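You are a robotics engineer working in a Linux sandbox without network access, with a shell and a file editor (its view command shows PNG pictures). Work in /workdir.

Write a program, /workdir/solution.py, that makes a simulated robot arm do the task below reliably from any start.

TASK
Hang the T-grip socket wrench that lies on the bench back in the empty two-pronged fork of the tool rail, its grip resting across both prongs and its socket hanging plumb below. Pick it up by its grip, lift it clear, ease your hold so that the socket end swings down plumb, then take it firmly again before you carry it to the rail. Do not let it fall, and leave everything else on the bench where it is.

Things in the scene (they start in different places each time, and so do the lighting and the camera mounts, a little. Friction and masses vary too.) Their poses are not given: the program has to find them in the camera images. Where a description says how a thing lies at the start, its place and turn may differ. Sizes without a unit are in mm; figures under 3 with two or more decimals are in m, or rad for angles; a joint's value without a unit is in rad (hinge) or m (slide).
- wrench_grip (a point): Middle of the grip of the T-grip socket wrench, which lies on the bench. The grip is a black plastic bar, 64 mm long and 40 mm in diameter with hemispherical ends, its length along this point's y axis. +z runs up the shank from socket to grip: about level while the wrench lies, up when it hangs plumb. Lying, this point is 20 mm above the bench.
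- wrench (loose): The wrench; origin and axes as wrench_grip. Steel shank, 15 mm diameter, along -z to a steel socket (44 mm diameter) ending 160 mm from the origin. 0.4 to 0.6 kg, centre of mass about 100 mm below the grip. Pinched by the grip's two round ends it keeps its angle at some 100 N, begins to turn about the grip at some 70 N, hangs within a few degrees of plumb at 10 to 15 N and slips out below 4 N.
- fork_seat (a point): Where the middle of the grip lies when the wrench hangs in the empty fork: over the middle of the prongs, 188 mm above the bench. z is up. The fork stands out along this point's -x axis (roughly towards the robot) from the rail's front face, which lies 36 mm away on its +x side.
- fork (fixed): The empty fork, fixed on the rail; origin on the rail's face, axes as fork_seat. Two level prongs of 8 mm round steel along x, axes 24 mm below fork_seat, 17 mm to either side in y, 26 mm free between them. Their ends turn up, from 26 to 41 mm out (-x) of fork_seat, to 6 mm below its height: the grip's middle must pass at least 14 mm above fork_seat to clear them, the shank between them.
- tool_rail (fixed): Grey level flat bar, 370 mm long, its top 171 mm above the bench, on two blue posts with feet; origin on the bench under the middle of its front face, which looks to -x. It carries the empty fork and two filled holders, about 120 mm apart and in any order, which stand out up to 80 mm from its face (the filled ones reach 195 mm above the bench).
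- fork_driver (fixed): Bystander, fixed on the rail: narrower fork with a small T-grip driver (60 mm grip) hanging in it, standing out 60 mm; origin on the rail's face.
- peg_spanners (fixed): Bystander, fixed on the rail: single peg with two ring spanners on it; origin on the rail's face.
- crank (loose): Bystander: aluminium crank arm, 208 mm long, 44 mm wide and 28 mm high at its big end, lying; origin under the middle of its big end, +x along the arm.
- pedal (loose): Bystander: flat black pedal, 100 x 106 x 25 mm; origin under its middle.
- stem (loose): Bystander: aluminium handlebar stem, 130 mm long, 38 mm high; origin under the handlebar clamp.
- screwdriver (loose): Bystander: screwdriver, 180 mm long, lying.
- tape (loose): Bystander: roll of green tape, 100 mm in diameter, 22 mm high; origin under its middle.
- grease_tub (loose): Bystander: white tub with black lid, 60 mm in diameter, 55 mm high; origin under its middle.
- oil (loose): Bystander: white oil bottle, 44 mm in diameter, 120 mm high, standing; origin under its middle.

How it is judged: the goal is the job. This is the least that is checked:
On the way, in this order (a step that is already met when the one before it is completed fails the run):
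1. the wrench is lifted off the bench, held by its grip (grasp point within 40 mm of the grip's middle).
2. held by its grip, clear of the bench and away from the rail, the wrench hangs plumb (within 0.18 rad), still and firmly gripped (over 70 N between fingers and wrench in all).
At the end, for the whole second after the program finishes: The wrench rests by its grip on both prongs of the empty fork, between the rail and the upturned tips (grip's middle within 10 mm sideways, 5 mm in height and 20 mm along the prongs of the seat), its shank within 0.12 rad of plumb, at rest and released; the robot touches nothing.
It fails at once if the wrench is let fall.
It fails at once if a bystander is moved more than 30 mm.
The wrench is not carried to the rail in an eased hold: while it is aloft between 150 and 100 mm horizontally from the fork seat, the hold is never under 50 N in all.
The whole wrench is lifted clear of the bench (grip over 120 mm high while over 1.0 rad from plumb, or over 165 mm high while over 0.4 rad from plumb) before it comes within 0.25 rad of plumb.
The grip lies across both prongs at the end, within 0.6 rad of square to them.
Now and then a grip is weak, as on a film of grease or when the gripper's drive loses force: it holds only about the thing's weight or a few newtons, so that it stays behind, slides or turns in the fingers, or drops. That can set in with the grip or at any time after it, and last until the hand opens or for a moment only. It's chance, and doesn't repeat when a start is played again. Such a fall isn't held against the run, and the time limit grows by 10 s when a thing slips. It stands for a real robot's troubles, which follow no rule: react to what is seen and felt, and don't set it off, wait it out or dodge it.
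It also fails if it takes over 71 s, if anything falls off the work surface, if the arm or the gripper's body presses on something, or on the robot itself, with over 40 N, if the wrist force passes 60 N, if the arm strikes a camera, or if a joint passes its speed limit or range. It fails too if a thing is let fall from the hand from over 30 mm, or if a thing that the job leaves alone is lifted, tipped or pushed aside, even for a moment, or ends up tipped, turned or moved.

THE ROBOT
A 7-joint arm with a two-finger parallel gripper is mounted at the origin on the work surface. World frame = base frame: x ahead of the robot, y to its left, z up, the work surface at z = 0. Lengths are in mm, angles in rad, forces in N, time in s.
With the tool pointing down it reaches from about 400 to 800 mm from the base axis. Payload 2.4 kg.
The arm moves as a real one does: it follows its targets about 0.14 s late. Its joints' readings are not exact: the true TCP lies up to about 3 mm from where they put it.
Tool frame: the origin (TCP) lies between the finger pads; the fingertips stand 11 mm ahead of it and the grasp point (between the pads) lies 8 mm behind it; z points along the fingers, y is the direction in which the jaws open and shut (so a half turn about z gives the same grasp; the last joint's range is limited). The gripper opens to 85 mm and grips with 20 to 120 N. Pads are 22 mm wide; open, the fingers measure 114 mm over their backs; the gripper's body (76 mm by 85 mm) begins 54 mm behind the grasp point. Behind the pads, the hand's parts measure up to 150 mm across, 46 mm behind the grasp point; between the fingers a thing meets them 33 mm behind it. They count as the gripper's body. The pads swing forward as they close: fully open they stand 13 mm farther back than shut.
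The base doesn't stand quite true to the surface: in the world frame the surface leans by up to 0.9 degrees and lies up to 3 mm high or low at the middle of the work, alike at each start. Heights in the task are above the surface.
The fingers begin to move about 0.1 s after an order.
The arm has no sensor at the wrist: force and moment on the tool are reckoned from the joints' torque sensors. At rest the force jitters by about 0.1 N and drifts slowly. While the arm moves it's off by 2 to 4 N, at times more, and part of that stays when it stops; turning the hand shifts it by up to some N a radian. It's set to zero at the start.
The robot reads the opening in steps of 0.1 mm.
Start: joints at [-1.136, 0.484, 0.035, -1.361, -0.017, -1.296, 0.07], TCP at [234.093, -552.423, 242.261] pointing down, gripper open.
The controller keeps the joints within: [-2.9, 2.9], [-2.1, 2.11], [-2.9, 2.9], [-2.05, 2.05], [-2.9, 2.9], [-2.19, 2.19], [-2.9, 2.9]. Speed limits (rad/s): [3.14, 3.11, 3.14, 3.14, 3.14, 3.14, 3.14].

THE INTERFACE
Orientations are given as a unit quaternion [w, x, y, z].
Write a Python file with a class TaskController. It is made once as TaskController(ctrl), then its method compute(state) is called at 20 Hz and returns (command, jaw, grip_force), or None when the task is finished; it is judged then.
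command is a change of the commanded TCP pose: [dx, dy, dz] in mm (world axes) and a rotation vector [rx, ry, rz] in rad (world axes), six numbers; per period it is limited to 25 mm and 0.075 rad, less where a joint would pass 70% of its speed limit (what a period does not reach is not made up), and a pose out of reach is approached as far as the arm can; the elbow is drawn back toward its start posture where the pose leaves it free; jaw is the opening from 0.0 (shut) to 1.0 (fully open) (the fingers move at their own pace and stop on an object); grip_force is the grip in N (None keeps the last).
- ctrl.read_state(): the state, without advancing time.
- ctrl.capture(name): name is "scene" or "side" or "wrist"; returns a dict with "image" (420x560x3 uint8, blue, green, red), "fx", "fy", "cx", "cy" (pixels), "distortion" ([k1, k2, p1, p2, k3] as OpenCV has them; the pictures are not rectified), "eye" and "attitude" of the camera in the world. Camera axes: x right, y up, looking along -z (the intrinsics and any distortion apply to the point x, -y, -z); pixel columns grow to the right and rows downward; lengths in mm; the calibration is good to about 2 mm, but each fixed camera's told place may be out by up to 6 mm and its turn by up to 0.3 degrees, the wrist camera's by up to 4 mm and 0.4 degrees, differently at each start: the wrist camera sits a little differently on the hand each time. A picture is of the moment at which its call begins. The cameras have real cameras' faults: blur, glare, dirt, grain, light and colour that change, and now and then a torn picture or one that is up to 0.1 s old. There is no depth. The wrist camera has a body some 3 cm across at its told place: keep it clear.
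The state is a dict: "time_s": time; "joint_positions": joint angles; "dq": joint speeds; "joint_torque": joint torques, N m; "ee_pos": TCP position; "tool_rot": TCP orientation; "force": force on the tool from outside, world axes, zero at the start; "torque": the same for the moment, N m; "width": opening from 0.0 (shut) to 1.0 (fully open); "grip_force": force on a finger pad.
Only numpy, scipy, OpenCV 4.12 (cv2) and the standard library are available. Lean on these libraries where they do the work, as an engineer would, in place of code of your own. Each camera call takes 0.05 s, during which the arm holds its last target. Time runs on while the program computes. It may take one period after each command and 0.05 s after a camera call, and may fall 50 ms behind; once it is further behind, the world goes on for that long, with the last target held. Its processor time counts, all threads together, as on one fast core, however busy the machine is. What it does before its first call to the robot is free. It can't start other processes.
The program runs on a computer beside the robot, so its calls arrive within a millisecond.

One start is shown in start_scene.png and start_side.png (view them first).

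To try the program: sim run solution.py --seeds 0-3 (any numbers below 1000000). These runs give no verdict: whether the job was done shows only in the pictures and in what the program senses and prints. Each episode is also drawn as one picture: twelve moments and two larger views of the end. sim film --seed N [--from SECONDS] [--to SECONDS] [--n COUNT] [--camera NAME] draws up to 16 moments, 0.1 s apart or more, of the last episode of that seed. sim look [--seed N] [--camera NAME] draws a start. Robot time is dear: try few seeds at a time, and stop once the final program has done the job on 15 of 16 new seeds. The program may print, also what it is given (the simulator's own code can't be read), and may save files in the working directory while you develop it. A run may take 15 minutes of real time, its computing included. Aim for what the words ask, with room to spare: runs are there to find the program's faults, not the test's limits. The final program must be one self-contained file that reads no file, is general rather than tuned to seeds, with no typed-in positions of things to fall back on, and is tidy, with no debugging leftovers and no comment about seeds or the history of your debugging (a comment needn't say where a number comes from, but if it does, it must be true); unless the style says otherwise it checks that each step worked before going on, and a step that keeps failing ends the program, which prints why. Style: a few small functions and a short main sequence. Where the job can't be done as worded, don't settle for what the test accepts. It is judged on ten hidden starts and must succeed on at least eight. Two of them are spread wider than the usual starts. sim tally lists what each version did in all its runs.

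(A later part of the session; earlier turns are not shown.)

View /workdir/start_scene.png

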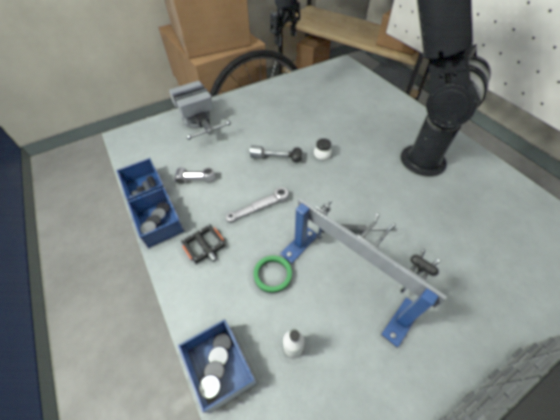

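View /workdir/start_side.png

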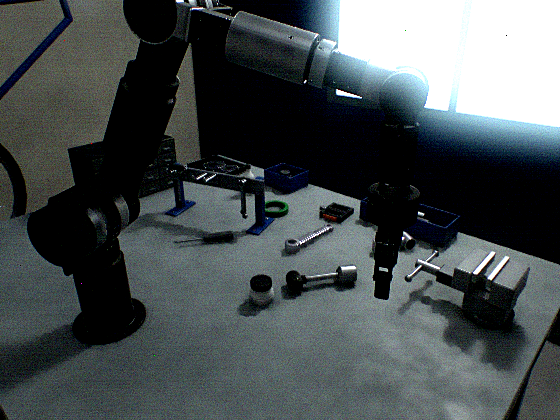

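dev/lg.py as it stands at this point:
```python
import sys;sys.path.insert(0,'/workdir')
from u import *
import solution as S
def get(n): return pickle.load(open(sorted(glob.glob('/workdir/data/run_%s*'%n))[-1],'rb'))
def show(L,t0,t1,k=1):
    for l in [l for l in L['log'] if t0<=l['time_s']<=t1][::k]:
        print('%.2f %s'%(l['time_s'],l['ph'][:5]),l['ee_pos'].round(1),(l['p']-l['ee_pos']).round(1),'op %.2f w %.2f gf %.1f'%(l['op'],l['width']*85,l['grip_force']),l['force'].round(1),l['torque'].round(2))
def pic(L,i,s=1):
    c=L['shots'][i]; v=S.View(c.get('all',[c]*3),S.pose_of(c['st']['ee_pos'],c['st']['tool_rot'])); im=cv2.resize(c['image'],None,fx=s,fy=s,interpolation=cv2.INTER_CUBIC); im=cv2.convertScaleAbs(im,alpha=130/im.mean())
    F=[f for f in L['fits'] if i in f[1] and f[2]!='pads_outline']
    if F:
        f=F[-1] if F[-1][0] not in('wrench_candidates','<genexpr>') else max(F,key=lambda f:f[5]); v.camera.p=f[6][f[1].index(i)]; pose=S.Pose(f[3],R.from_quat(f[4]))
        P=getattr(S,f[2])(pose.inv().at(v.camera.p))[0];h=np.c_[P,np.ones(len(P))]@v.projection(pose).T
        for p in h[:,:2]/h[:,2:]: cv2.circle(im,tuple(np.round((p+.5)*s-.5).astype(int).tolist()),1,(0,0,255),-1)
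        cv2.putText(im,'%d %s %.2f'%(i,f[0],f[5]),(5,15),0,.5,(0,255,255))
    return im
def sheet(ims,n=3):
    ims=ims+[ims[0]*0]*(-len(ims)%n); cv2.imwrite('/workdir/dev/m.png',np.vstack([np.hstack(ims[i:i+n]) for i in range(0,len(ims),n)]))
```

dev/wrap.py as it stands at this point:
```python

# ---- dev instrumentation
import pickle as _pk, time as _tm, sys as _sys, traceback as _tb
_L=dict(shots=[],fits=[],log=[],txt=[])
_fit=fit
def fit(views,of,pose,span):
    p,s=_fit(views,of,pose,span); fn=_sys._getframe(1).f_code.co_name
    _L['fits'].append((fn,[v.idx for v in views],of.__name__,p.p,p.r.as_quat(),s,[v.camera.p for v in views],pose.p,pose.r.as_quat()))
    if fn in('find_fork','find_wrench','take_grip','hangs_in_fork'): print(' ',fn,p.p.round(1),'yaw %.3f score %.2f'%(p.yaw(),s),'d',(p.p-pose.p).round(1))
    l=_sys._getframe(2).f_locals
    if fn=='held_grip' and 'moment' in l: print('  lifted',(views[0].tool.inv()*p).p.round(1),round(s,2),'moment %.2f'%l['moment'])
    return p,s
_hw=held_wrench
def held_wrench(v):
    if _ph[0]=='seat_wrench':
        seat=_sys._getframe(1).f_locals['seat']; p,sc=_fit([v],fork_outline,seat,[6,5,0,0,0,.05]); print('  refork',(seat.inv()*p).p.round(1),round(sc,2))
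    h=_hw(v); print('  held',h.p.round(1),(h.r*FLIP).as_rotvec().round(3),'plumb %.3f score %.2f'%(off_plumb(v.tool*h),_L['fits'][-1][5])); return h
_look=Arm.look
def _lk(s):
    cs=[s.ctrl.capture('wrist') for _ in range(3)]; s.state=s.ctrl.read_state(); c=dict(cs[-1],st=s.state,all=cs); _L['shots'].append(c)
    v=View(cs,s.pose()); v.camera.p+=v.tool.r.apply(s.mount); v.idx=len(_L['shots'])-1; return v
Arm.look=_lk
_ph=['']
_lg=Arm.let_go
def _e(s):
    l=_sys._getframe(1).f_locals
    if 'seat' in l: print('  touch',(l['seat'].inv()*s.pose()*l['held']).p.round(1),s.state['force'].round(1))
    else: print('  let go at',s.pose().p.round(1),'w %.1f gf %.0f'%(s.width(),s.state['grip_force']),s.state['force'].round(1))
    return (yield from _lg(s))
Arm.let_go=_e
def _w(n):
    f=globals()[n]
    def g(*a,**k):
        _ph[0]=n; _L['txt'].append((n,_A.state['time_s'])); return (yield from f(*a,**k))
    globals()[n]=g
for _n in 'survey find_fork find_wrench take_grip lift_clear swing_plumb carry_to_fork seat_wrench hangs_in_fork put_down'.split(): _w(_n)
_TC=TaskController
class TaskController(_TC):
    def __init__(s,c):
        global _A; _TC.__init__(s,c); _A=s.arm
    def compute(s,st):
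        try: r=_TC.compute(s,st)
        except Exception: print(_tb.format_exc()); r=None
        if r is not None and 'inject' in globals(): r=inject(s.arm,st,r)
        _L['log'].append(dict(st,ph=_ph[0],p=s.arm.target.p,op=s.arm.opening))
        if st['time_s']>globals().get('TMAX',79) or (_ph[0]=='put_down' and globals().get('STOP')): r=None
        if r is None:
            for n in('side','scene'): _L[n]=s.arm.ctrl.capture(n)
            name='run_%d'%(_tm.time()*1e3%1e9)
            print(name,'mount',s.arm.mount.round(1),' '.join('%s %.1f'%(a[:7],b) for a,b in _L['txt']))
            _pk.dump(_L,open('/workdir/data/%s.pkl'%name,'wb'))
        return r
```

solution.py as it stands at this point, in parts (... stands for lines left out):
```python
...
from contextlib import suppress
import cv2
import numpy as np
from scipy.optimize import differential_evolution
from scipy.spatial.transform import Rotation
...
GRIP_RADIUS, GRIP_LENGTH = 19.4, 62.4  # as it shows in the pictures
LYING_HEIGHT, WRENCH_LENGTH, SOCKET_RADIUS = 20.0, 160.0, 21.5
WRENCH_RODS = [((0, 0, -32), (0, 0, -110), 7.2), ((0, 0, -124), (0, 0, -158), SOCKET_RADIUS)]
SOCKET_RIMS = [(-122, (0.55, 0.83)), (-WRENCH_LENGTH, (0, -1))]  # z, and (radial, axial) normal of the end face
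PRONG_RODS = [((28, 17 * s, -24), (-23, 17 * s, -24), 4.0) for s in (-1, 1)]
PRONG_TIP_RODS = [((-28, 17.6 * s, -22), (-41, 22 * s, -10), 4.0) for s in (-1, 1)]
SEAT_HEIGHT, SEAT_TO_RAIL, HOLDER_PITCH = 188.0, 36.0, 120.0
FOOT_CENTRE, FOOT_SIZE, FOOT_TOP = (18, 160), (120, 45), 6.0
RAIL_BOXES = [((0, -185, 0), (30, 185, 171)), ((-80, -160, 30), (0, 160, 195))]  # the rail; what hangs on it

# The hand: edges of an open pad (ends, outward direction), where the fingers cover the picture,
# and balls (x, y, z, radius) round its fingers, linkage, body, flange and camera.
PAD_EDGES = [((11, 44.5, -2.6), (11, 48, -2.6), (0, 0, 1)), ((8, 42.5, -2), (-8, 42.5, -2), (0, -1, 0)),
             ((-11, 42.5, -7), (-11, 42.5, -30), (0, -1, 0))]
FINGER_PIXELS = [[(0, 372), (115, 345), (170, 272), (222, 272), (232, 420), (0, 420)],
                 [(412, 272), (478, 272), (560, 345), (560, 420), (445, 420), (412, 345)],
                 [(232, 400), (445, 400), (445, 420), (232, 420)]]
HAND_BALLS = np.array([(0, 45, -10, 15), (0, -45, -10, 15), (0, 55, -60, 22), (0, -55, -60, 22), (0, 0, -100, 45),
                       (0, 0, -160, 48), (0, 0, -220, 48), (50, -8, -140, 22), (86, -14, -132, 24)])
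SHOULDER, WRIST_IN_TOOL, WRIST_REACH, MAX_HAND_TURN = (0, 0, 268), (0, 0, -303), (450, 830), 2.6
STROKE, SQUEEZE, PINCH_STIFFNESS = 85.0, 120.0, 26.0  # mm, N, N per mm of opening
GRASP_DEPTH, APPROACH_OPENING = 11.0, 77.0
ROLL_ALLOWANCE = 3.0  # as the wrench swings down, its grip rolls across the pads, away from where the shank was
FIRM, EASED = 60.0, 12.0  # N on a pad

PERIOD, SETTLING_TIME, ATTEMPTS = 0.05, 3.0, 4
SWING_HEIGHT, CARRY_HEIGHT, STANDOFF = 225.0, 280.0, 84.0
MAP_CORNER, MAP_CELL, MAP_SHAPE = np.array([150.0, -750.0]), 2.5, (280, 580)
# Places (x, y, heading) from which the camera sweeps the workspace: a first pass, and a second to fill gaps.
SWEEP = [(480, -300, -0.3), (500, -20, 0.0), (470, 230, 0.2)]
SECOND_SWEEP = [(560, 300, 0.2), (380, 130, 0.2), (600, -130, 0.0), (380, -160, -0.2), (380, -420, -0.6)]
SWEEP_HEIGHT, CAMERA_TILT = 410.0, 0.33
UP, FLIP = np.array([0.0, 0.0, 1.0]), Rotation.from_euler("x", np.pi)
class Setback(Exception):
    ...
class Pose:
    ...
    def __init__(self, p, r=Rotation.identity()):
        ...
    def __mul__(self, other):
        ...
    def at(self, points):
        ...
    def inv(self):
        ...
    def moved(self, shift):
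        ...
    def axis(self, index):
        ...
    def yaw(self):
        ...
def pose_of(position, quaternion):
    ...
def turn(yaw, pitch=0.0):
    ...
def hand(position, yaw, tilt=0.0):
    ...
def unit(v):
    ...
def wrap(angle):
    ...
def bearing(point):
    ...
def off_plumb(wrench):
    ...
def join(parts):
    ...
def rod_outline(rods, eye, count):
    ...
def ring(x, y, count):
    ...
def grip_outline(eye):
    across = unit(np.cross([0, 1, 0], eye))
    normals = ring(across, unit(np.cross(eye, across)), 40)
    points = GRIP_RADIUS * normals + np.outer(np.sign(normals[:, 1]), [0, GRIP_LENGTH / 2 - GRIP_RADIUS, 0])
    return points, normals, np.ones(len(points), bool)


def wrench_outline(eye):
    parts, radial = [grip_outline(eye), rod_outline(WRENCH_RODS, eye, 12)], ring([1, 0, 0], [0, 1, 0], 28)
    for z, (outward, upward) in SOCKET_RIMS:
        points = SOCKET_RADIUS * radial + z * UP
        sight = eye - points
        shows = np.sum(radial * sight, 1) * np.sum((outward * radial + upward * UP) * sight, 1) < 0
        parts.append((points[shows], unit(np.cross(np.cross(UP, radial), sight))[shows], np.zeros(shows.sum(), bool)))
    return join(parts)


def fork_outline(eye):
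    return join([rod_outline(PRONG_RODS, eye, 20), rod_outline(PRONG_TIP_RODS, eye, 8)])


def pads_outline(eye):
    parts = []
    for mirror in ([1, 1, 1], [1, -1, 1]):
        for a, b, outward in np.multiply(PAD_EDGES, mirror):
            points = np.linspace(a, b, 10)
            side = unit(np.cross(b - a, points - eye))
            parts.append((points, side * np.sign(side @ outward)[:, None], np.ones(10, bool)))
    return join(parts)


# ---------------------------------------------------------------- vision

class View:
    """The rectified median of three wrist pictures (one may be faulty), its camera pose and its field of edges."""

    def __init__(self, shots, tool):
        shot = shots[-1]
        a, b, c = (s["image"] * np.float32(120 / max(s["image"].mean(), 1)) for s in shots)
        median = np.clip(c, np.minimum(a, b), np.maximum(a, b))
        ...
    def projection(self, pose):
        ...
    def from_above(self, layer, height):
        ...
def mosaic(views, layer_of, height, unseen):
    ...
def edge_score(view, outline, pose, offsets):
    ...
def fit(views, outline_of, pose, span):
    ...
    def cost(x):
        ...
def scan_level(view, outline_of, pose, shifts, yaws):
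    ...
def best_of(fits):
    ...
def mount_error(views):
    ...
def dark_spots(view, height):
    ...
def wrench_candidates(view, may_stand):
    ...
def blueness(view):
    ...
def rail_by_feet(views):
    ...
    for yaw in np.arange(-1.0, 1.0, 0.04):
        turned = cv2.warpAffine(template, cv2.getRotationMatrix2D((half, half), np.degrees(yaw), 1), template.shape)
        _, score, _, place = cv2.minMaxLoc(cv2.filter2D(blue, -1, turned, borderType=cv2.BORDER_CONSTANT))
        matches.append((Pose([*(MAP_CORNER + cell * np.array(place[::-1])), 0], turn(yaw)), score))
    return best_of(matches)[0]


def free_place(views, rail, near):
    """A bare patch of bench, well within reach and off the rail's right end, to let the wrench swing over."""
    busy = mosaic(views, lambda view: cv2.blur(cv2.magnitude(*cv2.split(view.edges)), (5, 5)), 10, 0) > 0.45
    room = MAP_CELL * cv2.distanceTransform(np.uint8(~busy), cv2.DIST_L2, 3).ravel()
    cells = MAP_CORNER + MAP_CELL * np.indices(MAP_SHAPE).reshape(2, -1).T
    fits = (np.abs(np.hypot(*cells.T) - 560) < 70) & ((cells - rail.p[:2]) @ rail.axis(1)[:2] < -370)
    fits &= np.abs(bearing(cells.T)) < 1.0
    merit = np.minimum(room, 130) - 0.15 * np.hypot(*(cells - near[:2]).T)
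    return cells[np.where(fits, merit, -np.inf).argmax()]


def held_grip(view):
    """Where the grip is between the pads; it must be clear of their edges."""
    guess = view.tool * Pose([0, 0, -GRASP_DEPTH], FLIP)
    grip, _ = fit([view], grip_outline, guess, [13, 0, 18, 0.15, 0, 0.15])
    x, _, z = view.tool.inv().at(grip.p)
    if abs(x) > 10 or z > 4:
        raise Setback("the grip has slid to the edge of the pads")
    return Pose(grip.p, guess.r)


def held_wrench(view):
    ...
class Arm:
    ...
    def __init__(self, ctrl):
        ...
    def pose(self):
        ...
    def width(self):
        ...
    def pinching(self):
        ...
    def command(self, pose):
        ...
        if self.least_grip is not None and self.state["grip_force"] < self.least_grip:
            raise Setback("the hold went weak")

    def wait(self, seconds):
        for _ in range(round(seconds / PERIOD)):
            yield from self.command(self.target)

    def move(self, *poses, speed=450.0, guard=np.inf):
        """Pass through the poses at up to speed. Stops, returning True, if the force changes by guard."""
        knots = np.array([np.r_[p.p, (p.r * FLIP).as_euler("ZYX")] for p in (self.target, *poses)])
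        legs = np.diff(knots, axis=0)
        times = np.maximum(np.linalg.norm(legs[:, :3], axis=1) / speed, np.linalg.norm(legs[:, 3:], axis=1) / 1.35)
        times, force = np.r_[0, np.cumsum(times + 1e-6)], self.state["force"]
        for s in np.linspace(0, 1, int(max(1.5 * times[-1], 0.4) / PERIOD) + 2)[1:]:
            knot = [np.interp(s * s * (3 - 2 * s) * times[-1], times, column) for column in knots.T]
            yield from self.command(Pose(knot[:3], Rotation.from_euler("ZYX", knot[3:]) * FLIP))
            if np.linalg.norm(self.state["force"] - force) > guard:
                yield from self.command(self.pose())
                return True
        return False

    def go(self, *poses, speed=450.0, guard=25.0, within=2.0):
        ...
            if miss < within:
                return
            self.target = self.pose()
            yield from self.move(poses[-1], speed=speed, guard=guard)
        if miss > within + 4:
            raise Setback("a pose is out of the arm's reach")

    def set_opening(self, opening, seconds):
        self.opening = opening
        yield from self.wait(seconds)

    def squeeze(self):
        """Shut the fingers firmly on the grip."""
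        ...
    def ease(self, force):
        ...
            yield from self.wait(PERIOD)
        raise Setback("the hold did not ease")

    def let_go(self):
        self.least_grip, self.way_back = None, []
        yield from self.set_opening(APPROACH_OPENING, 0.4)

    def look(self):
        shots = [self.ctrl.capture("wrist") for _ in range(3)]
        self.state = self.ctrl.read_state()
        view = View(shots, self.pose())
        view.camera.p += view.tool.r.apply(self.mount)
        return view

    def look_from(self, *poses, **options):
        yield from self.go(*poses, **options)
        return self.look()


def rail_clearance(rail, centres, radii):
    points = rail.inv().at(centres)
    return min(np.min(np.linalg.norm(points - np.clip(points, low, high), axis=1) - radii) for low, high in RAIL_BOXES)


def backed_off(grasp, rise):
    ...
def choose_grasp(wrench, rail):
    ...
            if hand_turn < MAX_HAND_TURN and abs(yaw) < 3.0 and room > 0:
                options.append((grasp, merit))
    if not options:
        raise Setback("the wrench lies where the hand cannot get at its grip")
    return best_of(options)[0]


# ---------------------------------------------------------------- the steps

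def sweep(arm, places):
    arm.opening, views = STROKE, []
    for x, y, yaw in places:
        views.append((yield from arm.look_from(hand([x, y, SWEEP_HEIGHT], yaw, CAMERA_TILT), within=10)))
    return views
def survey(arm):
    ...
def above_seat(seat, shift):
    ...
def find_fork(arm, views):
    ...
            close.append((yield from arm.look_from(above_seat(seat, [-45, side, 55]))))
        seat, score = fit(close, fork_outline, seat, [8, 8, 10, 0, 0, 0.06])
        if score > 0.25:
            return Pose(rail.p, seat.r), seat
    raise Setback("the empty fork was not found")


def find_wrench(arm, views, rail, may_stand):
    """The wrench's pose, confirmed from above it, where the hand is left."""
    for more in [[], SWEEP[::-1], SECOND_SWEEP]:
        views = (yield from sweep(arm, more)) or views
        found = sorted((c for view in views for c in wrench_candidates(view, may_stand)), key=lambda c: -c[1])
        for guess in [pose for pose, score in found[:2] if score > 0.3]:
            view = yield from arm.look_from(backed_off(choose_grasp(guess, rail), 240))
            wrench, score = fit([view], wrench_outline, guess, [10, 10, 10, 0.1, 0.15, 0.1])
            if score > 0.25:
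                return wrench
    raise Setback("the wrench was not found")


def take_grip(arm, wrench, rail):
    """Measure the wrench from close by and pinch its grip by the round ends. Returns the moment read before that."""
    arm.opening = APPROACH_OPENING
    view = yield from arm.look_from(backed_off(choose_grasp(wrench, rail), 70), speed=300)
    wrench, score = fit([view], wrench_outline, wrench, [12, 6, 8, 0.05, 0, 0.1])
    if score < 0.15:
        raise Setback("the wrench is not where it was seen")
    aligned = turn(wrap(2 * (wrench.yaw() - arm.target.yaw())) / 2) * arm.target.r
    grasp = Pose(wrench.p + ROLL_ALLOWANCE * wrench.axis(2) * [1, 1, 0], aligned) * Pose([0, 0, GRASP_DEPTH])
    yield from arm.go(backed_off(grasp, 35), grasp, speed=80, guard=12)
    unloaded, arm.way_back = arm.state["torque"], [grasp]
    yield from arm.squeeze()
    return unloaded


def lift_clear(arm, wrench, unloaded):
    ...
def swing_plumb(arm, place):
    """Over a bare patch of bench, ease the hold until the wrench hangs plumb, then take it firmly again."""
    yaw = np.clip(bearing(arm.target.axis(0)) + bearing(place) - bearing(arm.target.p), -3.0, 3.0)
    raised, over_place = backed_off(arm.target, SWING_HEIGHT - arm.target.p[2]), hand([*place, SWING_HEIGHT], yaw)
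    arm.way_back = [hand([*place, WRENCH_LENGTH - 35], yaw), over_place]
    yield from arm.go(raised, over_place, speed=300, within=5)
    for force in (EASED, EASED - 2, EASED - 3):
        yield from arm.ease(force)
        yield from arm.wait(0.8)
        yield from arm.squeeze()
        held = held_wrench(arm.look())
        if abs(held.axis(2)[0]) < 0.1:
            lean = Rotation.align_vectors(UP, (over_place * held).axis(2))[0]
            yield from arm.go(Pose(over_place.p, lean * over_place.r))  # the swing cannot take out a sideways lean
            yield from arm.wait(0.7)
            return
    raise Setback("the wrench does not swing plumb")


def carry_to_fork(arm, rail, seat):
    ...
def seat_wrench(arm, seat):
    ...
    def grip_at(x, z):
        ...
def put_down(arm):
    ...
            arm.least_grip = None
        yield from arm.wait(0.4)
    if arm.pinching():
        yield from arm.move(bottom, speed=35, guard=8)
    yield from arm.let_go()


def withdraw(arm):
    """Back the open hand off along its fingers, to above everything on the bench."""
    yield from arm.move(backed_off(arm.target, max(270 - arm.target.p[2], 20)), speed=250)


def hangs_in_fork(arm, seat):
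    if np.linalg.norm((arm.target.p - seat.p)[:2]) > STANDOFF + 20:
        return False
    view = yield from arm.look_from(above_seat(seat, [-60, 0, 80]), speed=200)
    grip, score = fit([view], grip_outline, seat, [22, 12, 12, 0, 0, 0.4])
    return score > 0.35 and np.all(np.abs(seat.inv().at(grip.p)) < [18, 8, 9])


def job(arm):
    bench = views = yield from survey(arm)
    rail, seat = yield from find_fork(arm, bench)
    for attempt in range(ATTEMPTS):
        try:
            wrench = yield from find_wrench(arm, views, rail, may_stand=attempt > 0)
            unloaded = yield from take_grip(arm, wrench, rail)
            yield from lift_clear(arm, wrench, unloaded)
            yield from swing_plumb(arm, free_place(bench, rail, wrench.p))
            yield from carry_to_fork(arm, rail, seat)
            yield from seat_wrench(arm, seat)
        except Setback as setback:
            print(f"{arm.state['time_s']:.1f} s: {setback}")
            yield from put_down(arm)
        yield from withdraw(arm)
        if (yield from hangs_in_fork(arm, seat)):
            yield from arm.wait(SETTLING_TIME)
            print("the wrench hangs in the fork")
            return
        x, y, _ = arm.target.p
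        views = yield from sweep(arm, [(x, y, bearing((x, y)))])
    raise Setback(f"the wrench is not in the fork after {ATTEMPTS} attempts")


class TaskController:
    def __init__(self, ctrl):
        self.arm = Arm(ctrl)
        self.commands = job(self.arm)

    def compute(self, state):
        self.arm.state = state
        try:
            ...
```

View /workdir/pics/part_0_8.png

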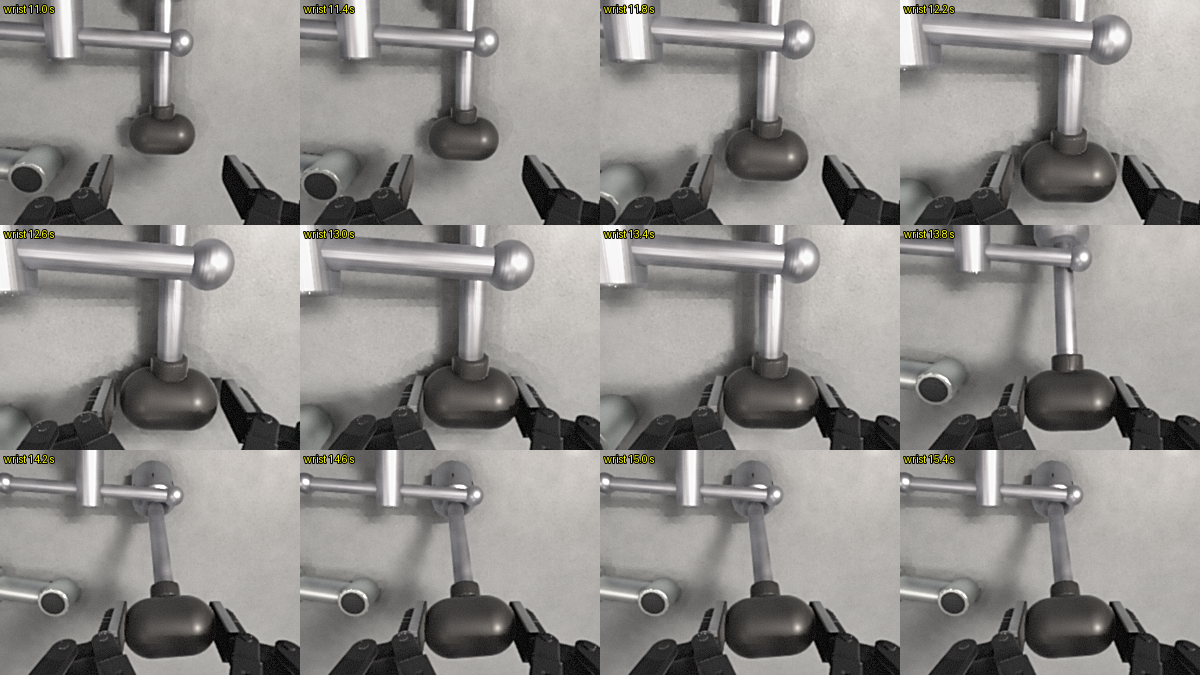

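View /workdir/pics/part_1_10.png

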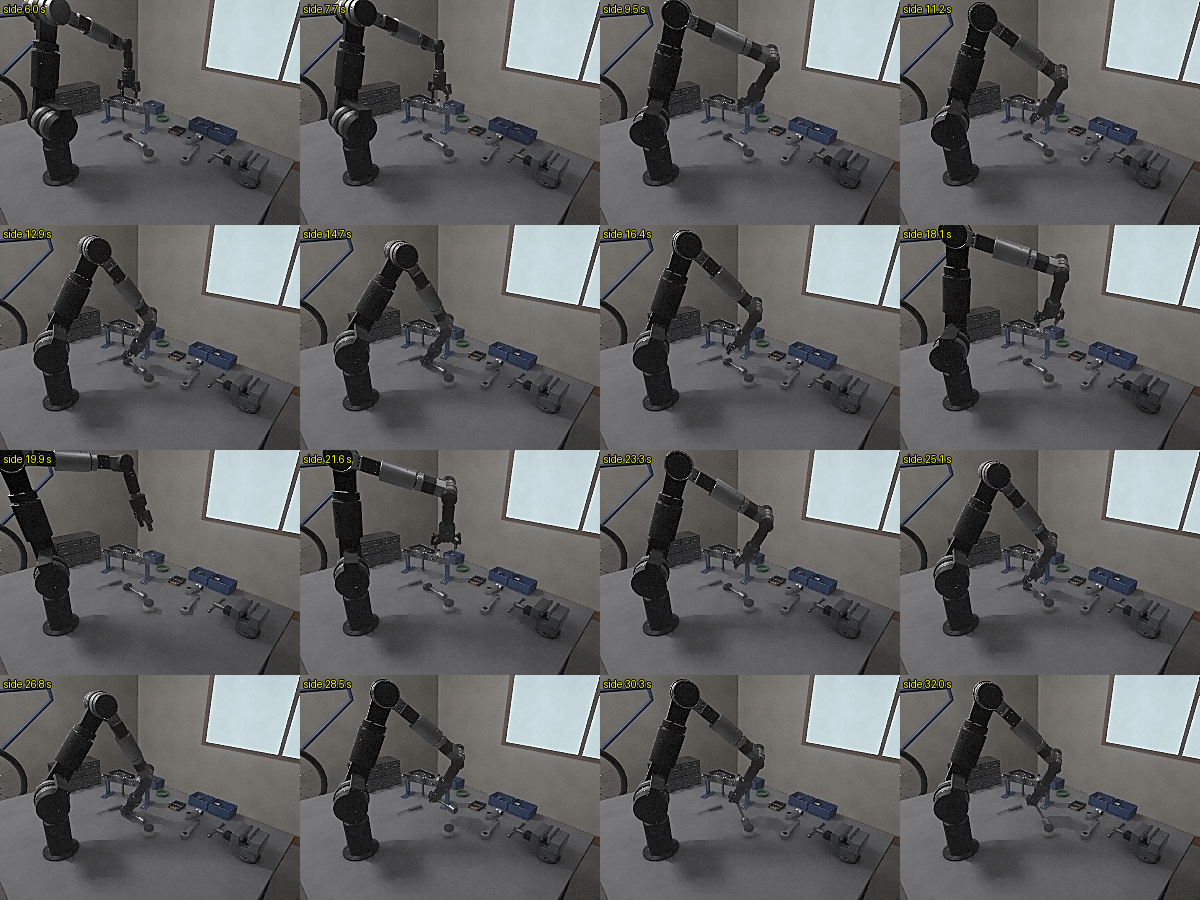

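```bash
cd /workdir/dev; cat > t5.py <<'E'
from lg import *
from solution import *
np.set_printoptions(suppress=True)
L=get('219290607')
def mk(c,off=0):
    v=View(c.get('all',[c]*3),pose_of(c['st']['ee_pos'],c['st']['tool_rot'])); v.camera.p+=v.tool.r.apply(off+np.zeros(3)); return v
off=mount_error([mk(c) for c in L['shots'][:3]]);V=[mk(L['shots'][i],off) for i in(0,5,6)]
def tri(px):
    A=0;b=0
    for v,(u,w) in zip(V,px):
        d=unit(v.camera.r.apply(np.diag([1,-1,-1])@np.linalg.solve(v.k,[u,w,1])));M=np.eye(3)-np.outer(d,d);A=A+M;b=b+M@v.camera.p
    return np.linalg.solve(A,b)
a=tri([(408,167),(373,165),(463,263)]);b=tri([(373,51),(222,38),(156,14)]);print(a,b,np.linalg.norm(a-b))
m=(a+b)/2;yaw=bearing(b-a)-np.pi/2;print(m,yaw)
ims=[]
for i in(0,5):
  c=dict(L['shots'][i]);c['eye']=mk(c,off).camera.p
  ims.append(ortho(c,m+60*np.array([np.cos(yaw),np.sin(yaw),0]),yaw,m[2],110,110,1/3))
cv2.imwrite('m.png',np.hstack(ims))
E
python3 t5.py
```

View /workdir/dev/m.png

```text
[ 523.73131297 -465.48852484   52.00986311] [ 673.68291554 -465.22367421   56.06452319] 150.0066449491148
[ 598.70711426 -465.35609952   54.03719315] -1.5690300878881056
```

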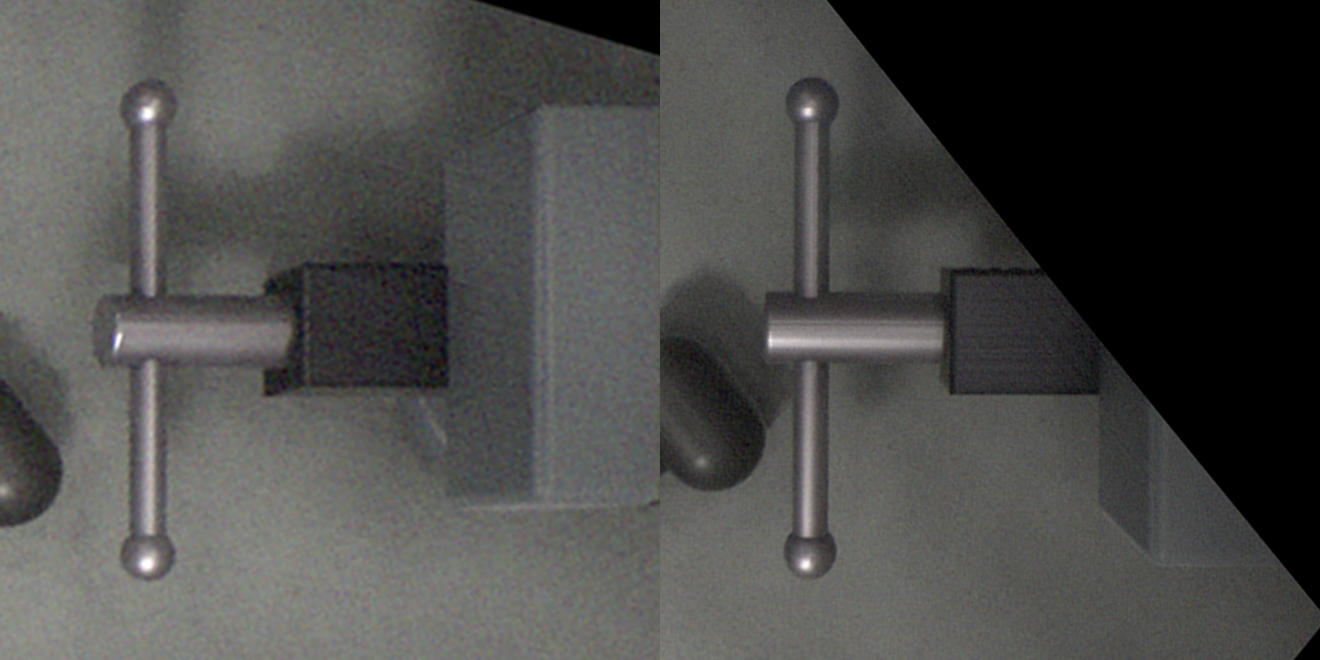

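```bash
cd /workdir; python3 - <<'E'
s=open('solution.py').read()
def rep(a,b):
    global s
    assert s.count(a)==1,a
    s=s.replace(a,b)
def span(a,b,new):
    global s
    i=s.index(a); j=s.index(b,i); s=s[:i]+new+s[j:]
rep('''RAIL_BOXES = [((0, -185, 0), (30, 185, 171)), ((-80, -160, 30), (0, 160, 195))]  # the rail; what hangs on it
''','''# The bench vise, whose handle can overhang the wrench; origin in its dark slide, at the handle's height.
VISE_RODS = [((-69, 14, 0), (-69, 64, 0), 5.7), ((-69, -14, 0), (-69, -64, 0), 5.7), ((-60, 0, 0), (-28, 0, 0), 11.5)]
VISE_HANDLE_HEIGHT = 55.0
# Room taken up, as boxes (low corner, high corner) and balls (x, y, z, radius).
RAIL_BOXES = [((0, -185, 0), (30, 185, 171)), ((-80, -160, 30), (0, 160, 195))]
VISE_BOXES = [((-77, -84, -8), (-61, 84, 8)), ((-84, -12, -12), (-24, 12, 12)), ((-24, -21, -18), (24, 21, 18)),
              ((24, -62, -55), (220, 62, 68))]
WRENCH_BALLS = np.array([(0, 12, 0, 20), (0, -12, 0, 20), (0, 0, -130, 22), (0, 0, -147, 22)]
                        + [(0, 0, z, 9) for z in range(-30, -111, -16)])
''')
span("HAND_BALLS =","SHOULDER,","""HAND_BALLS = np.array([(0, s * y, z, r) for s in (-1, 1) for y, z, r in [(43, -8, 12), (47, -28, 14), (54, -52, 19)]]
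                      + [(0, 0, -60, 22), (0, 0, -100, 45), (0, 0, -160, 48), (0, 0, -220, 48),
                         (50, -8, -140, 22), (86, -14, -132, 24)])
""")
rep("(450, 830)","(446, 830)")
rep("GRASP_DEPTH, APPROACH_OPENING = 11.0, 77.0","APPROACH_OPENING, PAD_HALF_WIDTH, TIP_AHEAD = 77.0, 11.0, 6.5  # the tips stand that far ahead when on the grip\nGRASP_DEPTH = 11.0  # of the grip behind the TCP; it keeps the tips just off the bench")
rep("SWING_HEIGHT, CARRY_HEIGHT, STANDOFF = 225.0, 280.0, 84.0","LOW_THINGS, LIFT_HEIGHT, SWING_HEIGHT, CARRY_HEIGHT, STANDOFF = 55.0, 250.0, 225.0, 280.0, 84.0")
rep('''def wrench_outline(eye):
    parts, radial = [grip_outline(eye), rod_outline(WRENCH_RODS, eye, 12)],''','''def steel_outline(eye):
    parts, radial = [rod_outline(WRENCH_RODS, eye, 12)],''')
rep('''def fork_outline''','''def wrench_outline(eye):
    return join([grip_outline(eye), steel_outline(eye)])


def vise_outline(eye):
    return rod_outline(VISE_RODS, eye, 7)


def fork_outline''')
rep("three wrist pictures","three pictures")
span("def free_place","def held_grip",'''def vise_obstacles(views):
    """The vise's boxes as (frame, low corner, high corner); none if it is not in the pictures."""
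    yaws = np.arange(-np.pi, np.pi, 0.04)
    found = [(*scan_level(view, vise_outline, Pose(spot), np.arange(-12, 13, 3), yaws), view)
             for view in views for spot in dark_spots(view, VISE_HANDLE_HEIGHT)]
    vise, score = best_of(fit([view], vise_outline, guess, [5, 8, 0, 0, 0, 0.06])
                          for guess, _, view in sorted(found, key=lambda f: -f[1])[:4])
    return [(vise, *box) for box in VISE_BOXES] if score > 0.35 else []


def cell_of(points):
    cells = np.clip((np.asarray(points)[..., :2] - MAP_CORNER) / MAP_CELL, 0, np.subtract(MAP_SHAPE, 1))
    return tuple(np.moveaxis(cells.astype(int), -1, 0))


def bench_room(views, wrench):
    """A map of the distance to the nearest thing on the bench other than the wrench."""
    busy = mosaic(views, lambda view: cv2.blur(cv2.magnitude(*cv2.split(view.edges)), (5, 5)), 10, 0) > 0.45
    ends = np.transpose(cell_of(wrench.at([(0, 0, 0), (0, 0, -140)]))[::-1]).tolist()
    bare = cv2.line(np.uint8(~busy), *ends, 1, round(80 / MAP_CELL))
    return MAP_CELL * cv2.distanceTransform(bare, cv2.DIST_L2, 3)


''')
rep('''def held_grip(view)''','''def socket_drags(views, level):
    """Whether the lifted wrench is seen sloping down to the bench rather than at its level pose."""
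    scores = [max(fit([view], steel_outline, pose, [6, 6, 6, 0.06, 0.15, 0])[1] for view in views)
              for pose in (level, level * Pose([0, 0, 0], turn(0, -0.8)))]
    return scores[1] > max(scores[0] + 0.05, 0.25)


def held_grip(view)''')
span("    def look(self)","    def look_from",'''    def look(self, camera="wrist"):
        shots = [self.ctrl.capture(camera) for _ in range(3)]
        self.state = self.ctrl.read_state()
        view = View(shots, self.pose())
        if camera == "wrist":
            view.camera.p += view.tool.r.apply(self.mount)
        return view

''')
span("    def move(self","    def set_opening",'''    def move(self, *poses, speed=450.0, guard=np.inf, free_force=None):
        """Pass through the poses at up to speed. Stops, returning True, if the force changes by guard."""
        free_force = self.state["force"] if free_force is None else free_force
        knots = np.array([np.r_[p.p, (p.r * FLIP).as_euler("ZYX")] for p in (self.target, *poses)])
        legs = np.diff(knots, axis=0)
        times = np.maximum(np.linalg.norm(legs[:, :3], axis=1) / speed, np.linalg.norm(legs[:, 3:], axis=1) / 1.35)
        times = np.r_[0, np.cumsum(times + 1e-6)]
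        for s in np.linspace(0, 1, int(max(1.5 * times[-1], 0.4) / PERIOD) + 2)[1:]:
            knot = [np.interp(s * s * (3 - 2 * s) * times[-1], times, column) for column in knots.T]
            yield from self.command(Pose(knot[:3], Rotation.from_euler("ZYX", knot[3:]) * FLIP))
            if np.linalg.norm(self.state["force"] - free_force) > guard:
                yield from self.command(self.pose())
                return True
        return False

    def go(self, *poses, speed=450.0, guard=28.0, within=2.0):
        """Move through free space, come to rest and make up what the arm fell short by."""
        free_force = self.state["force"]
        for _ in range(3):
            if (yield from self.move(*poses, speed=speed, guard=guard, free_force=free_force)):
                raise Setback("the hand met something on its way")
            yield from self.wait(0.3)
            error = self.pose().inv() * poses[-1]
            miss = max(np.linalg.norm(error.p), 100 * error.r.magnitude())
            if miss < within:
                return
            self.target, poses = self.pose(), poses[-1:]
        if miss > within + 4:
            raise Setback("a pose is out of the arm's reach")

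''')
span("def rail_clearance","# ---------------------------------------------------------------- the steps",'''# ---------------------------------------------------------------- planning

def clearance(obstacles, frame, balls, shifts):
    """The least gap between a frame's balls and the obstacles, for each shift of the frame."""
    centres, gaps = frame.at(balls[:, :3]) + shifts[..., None, :], []
    for pose, low, high in obstacles:
        points = pose.inv().at(centres)
        gaps.append(np.min(np.linalg.norm(points - np.clip(points, low, high), axis=-1) - balls[:, 3], axis=-1))
    return np.min(gaps, axis=0)


def rise_along_fingers(grasp):
    """The shift that draws the hand back along its fingers by 1 mm of height."""
    return grasp.axis(2) / grasp.axis(2)[2]


def backed_off(grasp, rise):
    return grasp.moved(rise * rise_along_fingers(grasp))


def pinch(wrench, yaw, tilt):
    """The tool pose on the grip's round ends; a tilted hand grasps less deep, as a corner of its tips dips."""
    depth = (GRASP_DEPTH + TIP_AHEAD - PAD_HALF_WIDTH * abs(np.sin(tilt))) / np.cos(tilt) - TIP_AHEAD
    return hand(wrench.p + ROLL_ALLOWANCE * wrench.axis(2) * [1, 1, 0], yaw, tilt) * Pose([0, 0, depth])


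def choose_grasp(wrench, obstacles):
    """The pinch that is within reach, keeps hand and camera clear, and turns and tilts the hand least."""
    options = []
    for yaw in wrap(wrench.yaw() + np.array([0, np.pi])):
        hand_turn = abs(yaw - bearing(wrench.p))
        for tilt in np.arange(-5, 6) * 0.15 if hand_turn < MAX_HAND_TURN and abs(yaw) < 3.0 else []:
            grasp = pinch(wrench, yaw, tilt)
            gap = clearance(obstacles, grasp, HAND_BALLS, np.outer(range(0, 200, 8), rise_along_fingers(grasp))).min()
            camera_gap = grasp.at(HAND_BALLS[-1, :3])[2] - HAND_BALLS[-1, 3] - LOW_THINGS
            reach = np.linalg.norm(grasp.at(WRIST_IN_TOOL) - SHOULDER)
            if gap > -3 and camera_gap > 0:
                overreach = abs(reach - np.clip(reach, *WRIST_REACH))
                options.append((grasp, 2 * min(gap, 15) - 25 * abs(tilt) - 4 * hand_turn - 3 * overreach))
    if not options:
        raise Setback("the wrench lies where the hand cannot get at its grip")
    return best_of(options)[0]


def choose_way_out(wrench, grasp, obstacles, room):
    """How to lift without hooking anything: (rise first, level shift after it, shift per mm of the rise after that)."""
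    def gap(start, leg, steps):
        shifts = start[..., None, :] + np.linspace(0, 1, steps)[:, None] * leg[..., None, :]
        return np.minimum(clearance(obstacles, wrench, WRENCH_BALLS, shifts),
                          clearance(obstacles, grasp, HAND_BALLS, shifts) + 5).min(axis=-1)

    options = []
    shifts = np.vstack([(0, 0, 0)] + [length * ring([1, 0, 0], [0, 1, 0], 12) for length in (25, 45, 70, 100, 140)])
    crowding = np.maximum(WRENCH_BALLS[:, 3] - room[cell_of(wrench.at(WRENCH_BALLS[:, :3]) + shifts[:, None])], 0)
    for first in (3.0, 12.0, LOW_THINGS + 10):
        low_gap = np.minimum(gap(0 * UP, first * UP, 8), gap(first * UP, shifts, 8))
        for slope in (UP, rise_along_fingers(grasp)):
            merit = (3 * np.minimum(low_gap, 8) + np.minimum(gap(first * UP + shifts, 200 * slope, 20), 20)
                     - 0.05 * np.linalg.norm(shifts, axis=1) - 0.2 * crowding.max(axis=1) * (first < LOW_THINGS))
            options.append(((first, shifts[merit.argmax()], slope), merit.max() + 0.01 * first))
    return best_of(options)[0]


def free_place(room, rail, near):
    """A bare patch of bench, well within reach and off the rail's right end, to let the wrench swing over."""
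    cells = MAP_CORNER + MAP_CELL * np.indices(MAP_SHAPE).reshape(2, -1).T
    fits = (np.abs(np.hypot(*cells.T) - 560) < 70) & (np.abs(bearing(cells.T)) < 1.0)
    fits &= (cells - rail.p[:2]) @ rail.axis(1)[:2] < -370
    merit = np.minimum(room.ravel(), 130) - 0.15 * np.hypot(*(cells - near[:2]).T)
    return cells[np.where(fits, merit, -np.inf).argmax()]


''')
rep("def find_wrench(arm, views, rail,","def find_wrench(arm, views, obstacles,")
rep("choose_grasp(guess, rail)","choose_grasp(guess, obstacles)")
span("def take_grip","    for force in (EASED",'''def take_grip(arm, wrench, obstacles):
    """Measure the wrench from close by and pinch its grip by the round ends. Returns its pose."""
    arm.opening, grasp = APPROACH_OPENING, choose_grasp(wrench, obstacles)
    view = yield from arm.look_from(backed_off(grasp, 80), speed=300)
    measured, score = fit([view], wrench_outline, wrench, [12, 6, 8, 0.05, 0, 0.1])
    if score < 0.15:
        raise Setback("the wrench is not where it was seen")
    grasp = Pose(grasp.p + measured.p - wrench.p, turn(wrap(measured.yaw() - wrench.yaw())) * grasp.r)
    yield from arm.go(backed_off(grasp, 45), grasp, speed=80, guard=12)
    arm.way_back = [grasp]
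    yield from arm.squeeze()
    return measured


def lift_clear(arm, wrench, way_out):
    """Draw the wrench out from under whatever overhangs it and lift it, checking that all of it comes along."""
    (first, shift, slope), grasp = way_out, arm.target
    rises = (115, LIFT_HEIGHT - wrench.p[2]) if off_plumb(wrench) > 0.5 else (75, 80)
    checkpoint, top = (grasp.moved(first * UP + shift + (rise - first) * slope) for rise in rises)
    yield from arm.move(grasp.moved(3 * UP))
    if shift.any():
        yield from arm.go(grasp.moved(first * UP), grasp.moved(first * UP + shift), speed=80, guard=15, within=5)
        arm.way_back = [grasp.moved(shift)]
    yield from arm.go(grasp.moved(max(first, 12) * UP + shift), checkpoint, speed=150, guard=15, within=5)
    views = [arm.look(camera) for camera in ("wrist", "scene", "side")]
    if off_plumb(wrench) > 0.5 and socket_drags(views, wrench.moved(checkpoint.p - grasp.p)):
        yield from arm.ease(2 * EASED)
        raise Setback("the wrench turned in the fingers and its socket stayed on the bench")
    held_grip(views[0])
    return top


def swing_plumb(arm, top, place):
    """Over a bare patch of bench, ease the hold until the wrench hangs plumb, then take it firmly again."""
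    yaw = np.clip(bearing(top.axis(0)) + bearing(place) - bearing(top.p), -3.0, 3.0)
    over_place = hand([*place, SWING_HEIGHT], yaw)
    arm.way_back = [hand([*place, WRENCH_LENGTH - 35], yaw), over_place]
    yield from arm.go(top, over_place, speed=300, within=5)
''')
span("def hangs_in_fork","    grip, score",'''def hangs_in_fork(arm, seat):
    view = yield from arm.look_from(above_seat(seat, [-60, 0, 80]), speed=200)
''')
span("def withdraw","def hangs_in",'''def withdraw(arm):
    """Back the open hand off along its fingers, to above everything on the bench."""
    yield from arm.move(backed_off(arm.target, max(LIFT_HEIGHT + 20 - arm.target.p[2], 20)), speed=250)
    yield from arm.set_opening(STROKE, 0.3)


''')
span("def job","    raise Setback(f\"the wrench is not in",'''def job(arm):
    bench = views = yield from survey(arm)
    rail, seat = yield from find_fork(arm, bench)
    obstacles = [(rail, *box) for box in RAIL_BOXES] + vise_obstacles(bench)
    for attempt in range(ATTEMPTS):
        at_fork = False
        try:
            wrench = yield from find_wrench(arm, views, obstacles, may_stand=attempt > 0)
            room = bench_room(bench, wrench)
            way_out = choose_way_out(wrench, choose_grasp(wrench, obstacles), obstacles, room)
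            wrench = yield from take_grip(arm, wrench, obstacles)
            top = yield from lift_clear(arm, wrench, way_out)
            yield from swing_plumb(arm, top, free_place(room, rail, wrench.p))
            yield from carry_to_fork(arm, rail, seat)
            at_fork = True
            yield from seat_wrench(arm, seat)
        except Setback as setback:
            print(f"{arm.state['time_s']:.1f} s: {setback}")
            at_fork = at_fork and not arm.pinching()
            yield from put_down(arm)
        yield from withdraw(arm)
        if at_fork and (yield from hangs_in_fork(arm, seat)):
            yield from arm.wait(SETTLING_TIME)
            print("the wrench hangs in the fork")
            return
        views = [arm.look()]
''')
open('solution.py','w').write(s)

s=open('dev/wrap.py').read()
span("def _lk(s)","Arm.look=_lk","""def _lk(s,n='wrist'):
    cs=[s.ctrl.capture(n) for _ in range(3)]; s.state=s.ctrl.read_state(); c=dict(cs[-1],st=s.state,all=cs); _L['shots'].append(c)
    v=View(cs,s.pose()); v.camera.p+=v.tool.r.apply(s.mount)*(n=='wrist'); v.idx=len(_L['shots'])-1; return v
""")
span("    l=_sys._getframe(2)","    return p,s","""    if fn=='held_grip' and _ph[0]=='lift_clear': print('  lifted',(views[0].tool.inv()*p).p.round(1),round(s,2),'level/drag',[round(float(f[5]),2) for f in _L['fits'][-7:-1]])
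""")
s=s.replace("_TC=TaskController","""_cw=choose_way_out
def choose_way_out(w,g,o,r):
    x=_cw(w,g,o,r); print('  way',x[0],x[1].round(),x[2].round(2),'tilt %.2f'%np.arcsin(g.axis(0)[2]),'yaw %.2f'%bearing(g.axis(0)),'vise',o[-1][0].p.round() if len(o)>2 else None); return x
_TC=TaskController""").replace("'TMAX',79","'TMAX',69")
open('dev/wrap.py','w').write(s)
E
cd dev; cat > t6.py <<'E'
from lg import *
from solution import *
import solution as S,time
np.set_printoptions(suppress=True)
def mk(c,off=0):
    v=View(c.get('all',[c]*3),pose_of(c['st']['ee_pos'],c['st']['tool_rot'])); v.camera.p+=v.tool.r.apply(off+np.zeros(3)); return v
_f=S.fit;sc=[]
def f(*a): r=_f(*a);sc.append(round(float(r[1]),2));return r
S.fit=f
ims=[];seen=set()
for fn in sorted(glob.glob('../data/run_*'))[::-1]:
    L=pickle.load(open(fn,'rb'));F=[f for f in L['fits'] if f[0]=='find_fork'][0];key=tuple((F[3]/10).round())
    if key in seen: continue
    seen.add(key)
    off=mount_error([mk(c) for c in L['shots'][:3]]);V=[mk(c,off) for c in L['shots'][:3]]
    t=time.process_time();o=vise_obstacles(V);print(fn[-13:],o[0][0].p.round() if o else None,round(o[0][0].yaw(),3) if o else None,sc[-4:],'t %.2f'%(time.process_time()-t))
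    rail=rail_by_feet(V);o=[(rail,*b) for b in RAIL_BOXES]+o
    F=[f for f in L['fits'] if f[0]=='find_wrench'][0];w=Pose(F[3],R.from_quat(F[4]))
    W=[w]+([Pose([527,-382,14.5],turn(1.639,np.pi/2)),Pose([427,35,18.5],turn(1.53,np.pi/2))] if len(seen)==1 else [])
    for w in W:
      t=time.process_time();room=bench_room(V,w);g=choose_grasp(w,o);x=choose_way_out(w,g,o,room);pl=free_place(room,rail,w.p)
      print('    ',w.p.round(),'tilt %.2f yaw %.2f'%(np.arcsin(g.axis(0)[2]),bearing(g.axis(0))),'gap %.0f'%clearance(o,g,HAND_BALLS,np.outer(range(0,200,8),rise_along_fingers(g))).min(),x[0],x[1].round(),x[2].round(2),pl,room[cell_of(pl)].round(),'t %.2f'%(time.process_time()-t))
    im=cv2.cvtColor(np.uint8((room>0)*60+room.clip(0,190)),cv2.COLOR_GRAY2BGR);cv2.circle(im,tuple(map(int,cell_of(pl)[::-1])),5,(0,0,255),-1);ims.append(im)
sheet(ims)
E
OMP_NUM_THREADS=1 python3 t6.py
```

View /workdir/dev/m.png

```text
219380039.pkl [ 599. -537.   55.] -1.578 [0.46, 0.4, 0.33, 0.35] t 1.37
     [ 486. -105.   15.] tilt 0.00 yaw -0.82 gap 137 65.0 [0. 0. 0.] [0. 0. 1.] [ 502.5 -182.5] 104.0 t 0.22
     [ 527. -382.   14.] tilt 0.00 yaw -1.50 gap 45 12.0 [-68.  18.   0.] [0. 0. 1.] [ 437.5 -450. ] 130.0 t 0.25
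     [427.  35.  18.] tilt -0.30 yaw 1.53 gap 35 65.0 [0. 0. 0.] [0. 0. 1.] [ 295. -395.] 130.0 t 0.24
219312764.pkl [ 597. -537.   55.] -1.579 [0.53, 0.36, 0.33, 0.28] t 1.22
     [ 518. -285.    8.] tilt 0.00 yaw -0.29 gap 105 65.0 [0. 0. 0.] [0. 0. 1.] [ 542.5 -217.5] 115.0 t 0.18
219290607.pkl [ 599. -537.   55.] -1.592 [0.37, 0.31, 0.28, 0.37] t 1.53
     [ 564. -420.   16.] tilt 0.75 yaw -0.89 gap 10 12.0 [-6. 24.  0.] [0. 0. 1.] [ 415.  -387.5] 131.0 t 0.22
219280540.pkl [ 596. -533.   55.] -1.602 [0.51, 0.42, 0.4, 0.32] t 1.39
     [ 694. -143.   15.] tilt 0.00 yaw -0.54 gap 74 65.0 [0. 0. 0.] [0. 0. 1.] [ 485. -220.] 132.0 t 0.23
219275905.pkl [ 598. -533.   55.] -1.562 [0.47, 0.41, 0.39, 0.35] t 1.64
     [480.  21.  15.] tilt 0.00 yaw -0.26 gap 5 65.0 [-24.   6.   0.] [0. 0. 1.] [ 515.  -112.5] 139.0 t 0.25
219145347.pkl [ 590. -535.   55.] -1.576 [0.38, 0.31, 0.27, 0.5] t 1.62
     [ 488. -251.   11.] tilt -0.00 yaw -0.54 gap 150 65.0 [0. 0. 0.] [0. 0. 1.] [ 397.5 -410. ] 130.0 t 0.22
219138007.pkl [ 597. -537.   55.] -1.577 [0.55, 0.26, 0.3, 0.3] t 1.02
     [ 414. -446.   17.] tilt 0.00 yaw 0.17 gap 64 65.0 [18. 18.  0.] [0. 0. 1.] [ 507.5 -342.5] 129.0 t 0.19
218826916.pkl [596.  63.  55.] 1.795 [0.41, 0.34, 0.36, 0.36] t 1.27
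     [ 478. -423.   19.] tilt 0.00 yaw -0.54 gap 329 65.0 [0. 0. 0.] [0. 0. 1.] [ 412.5 -395. ] 130.0 t 0.29
218635766.pkl [ 590. -534.   55.] -1.577 [0.45, 0.37, 0.3, 0.3] t 1.08
     [566.   2.  17.] tilt 0.30 yaw 1.09 gap 13 65.0 [-24.  -6.  -0.] [0. 0. 1.] [ 300.  -387.5] 132.0 t 0.28
```

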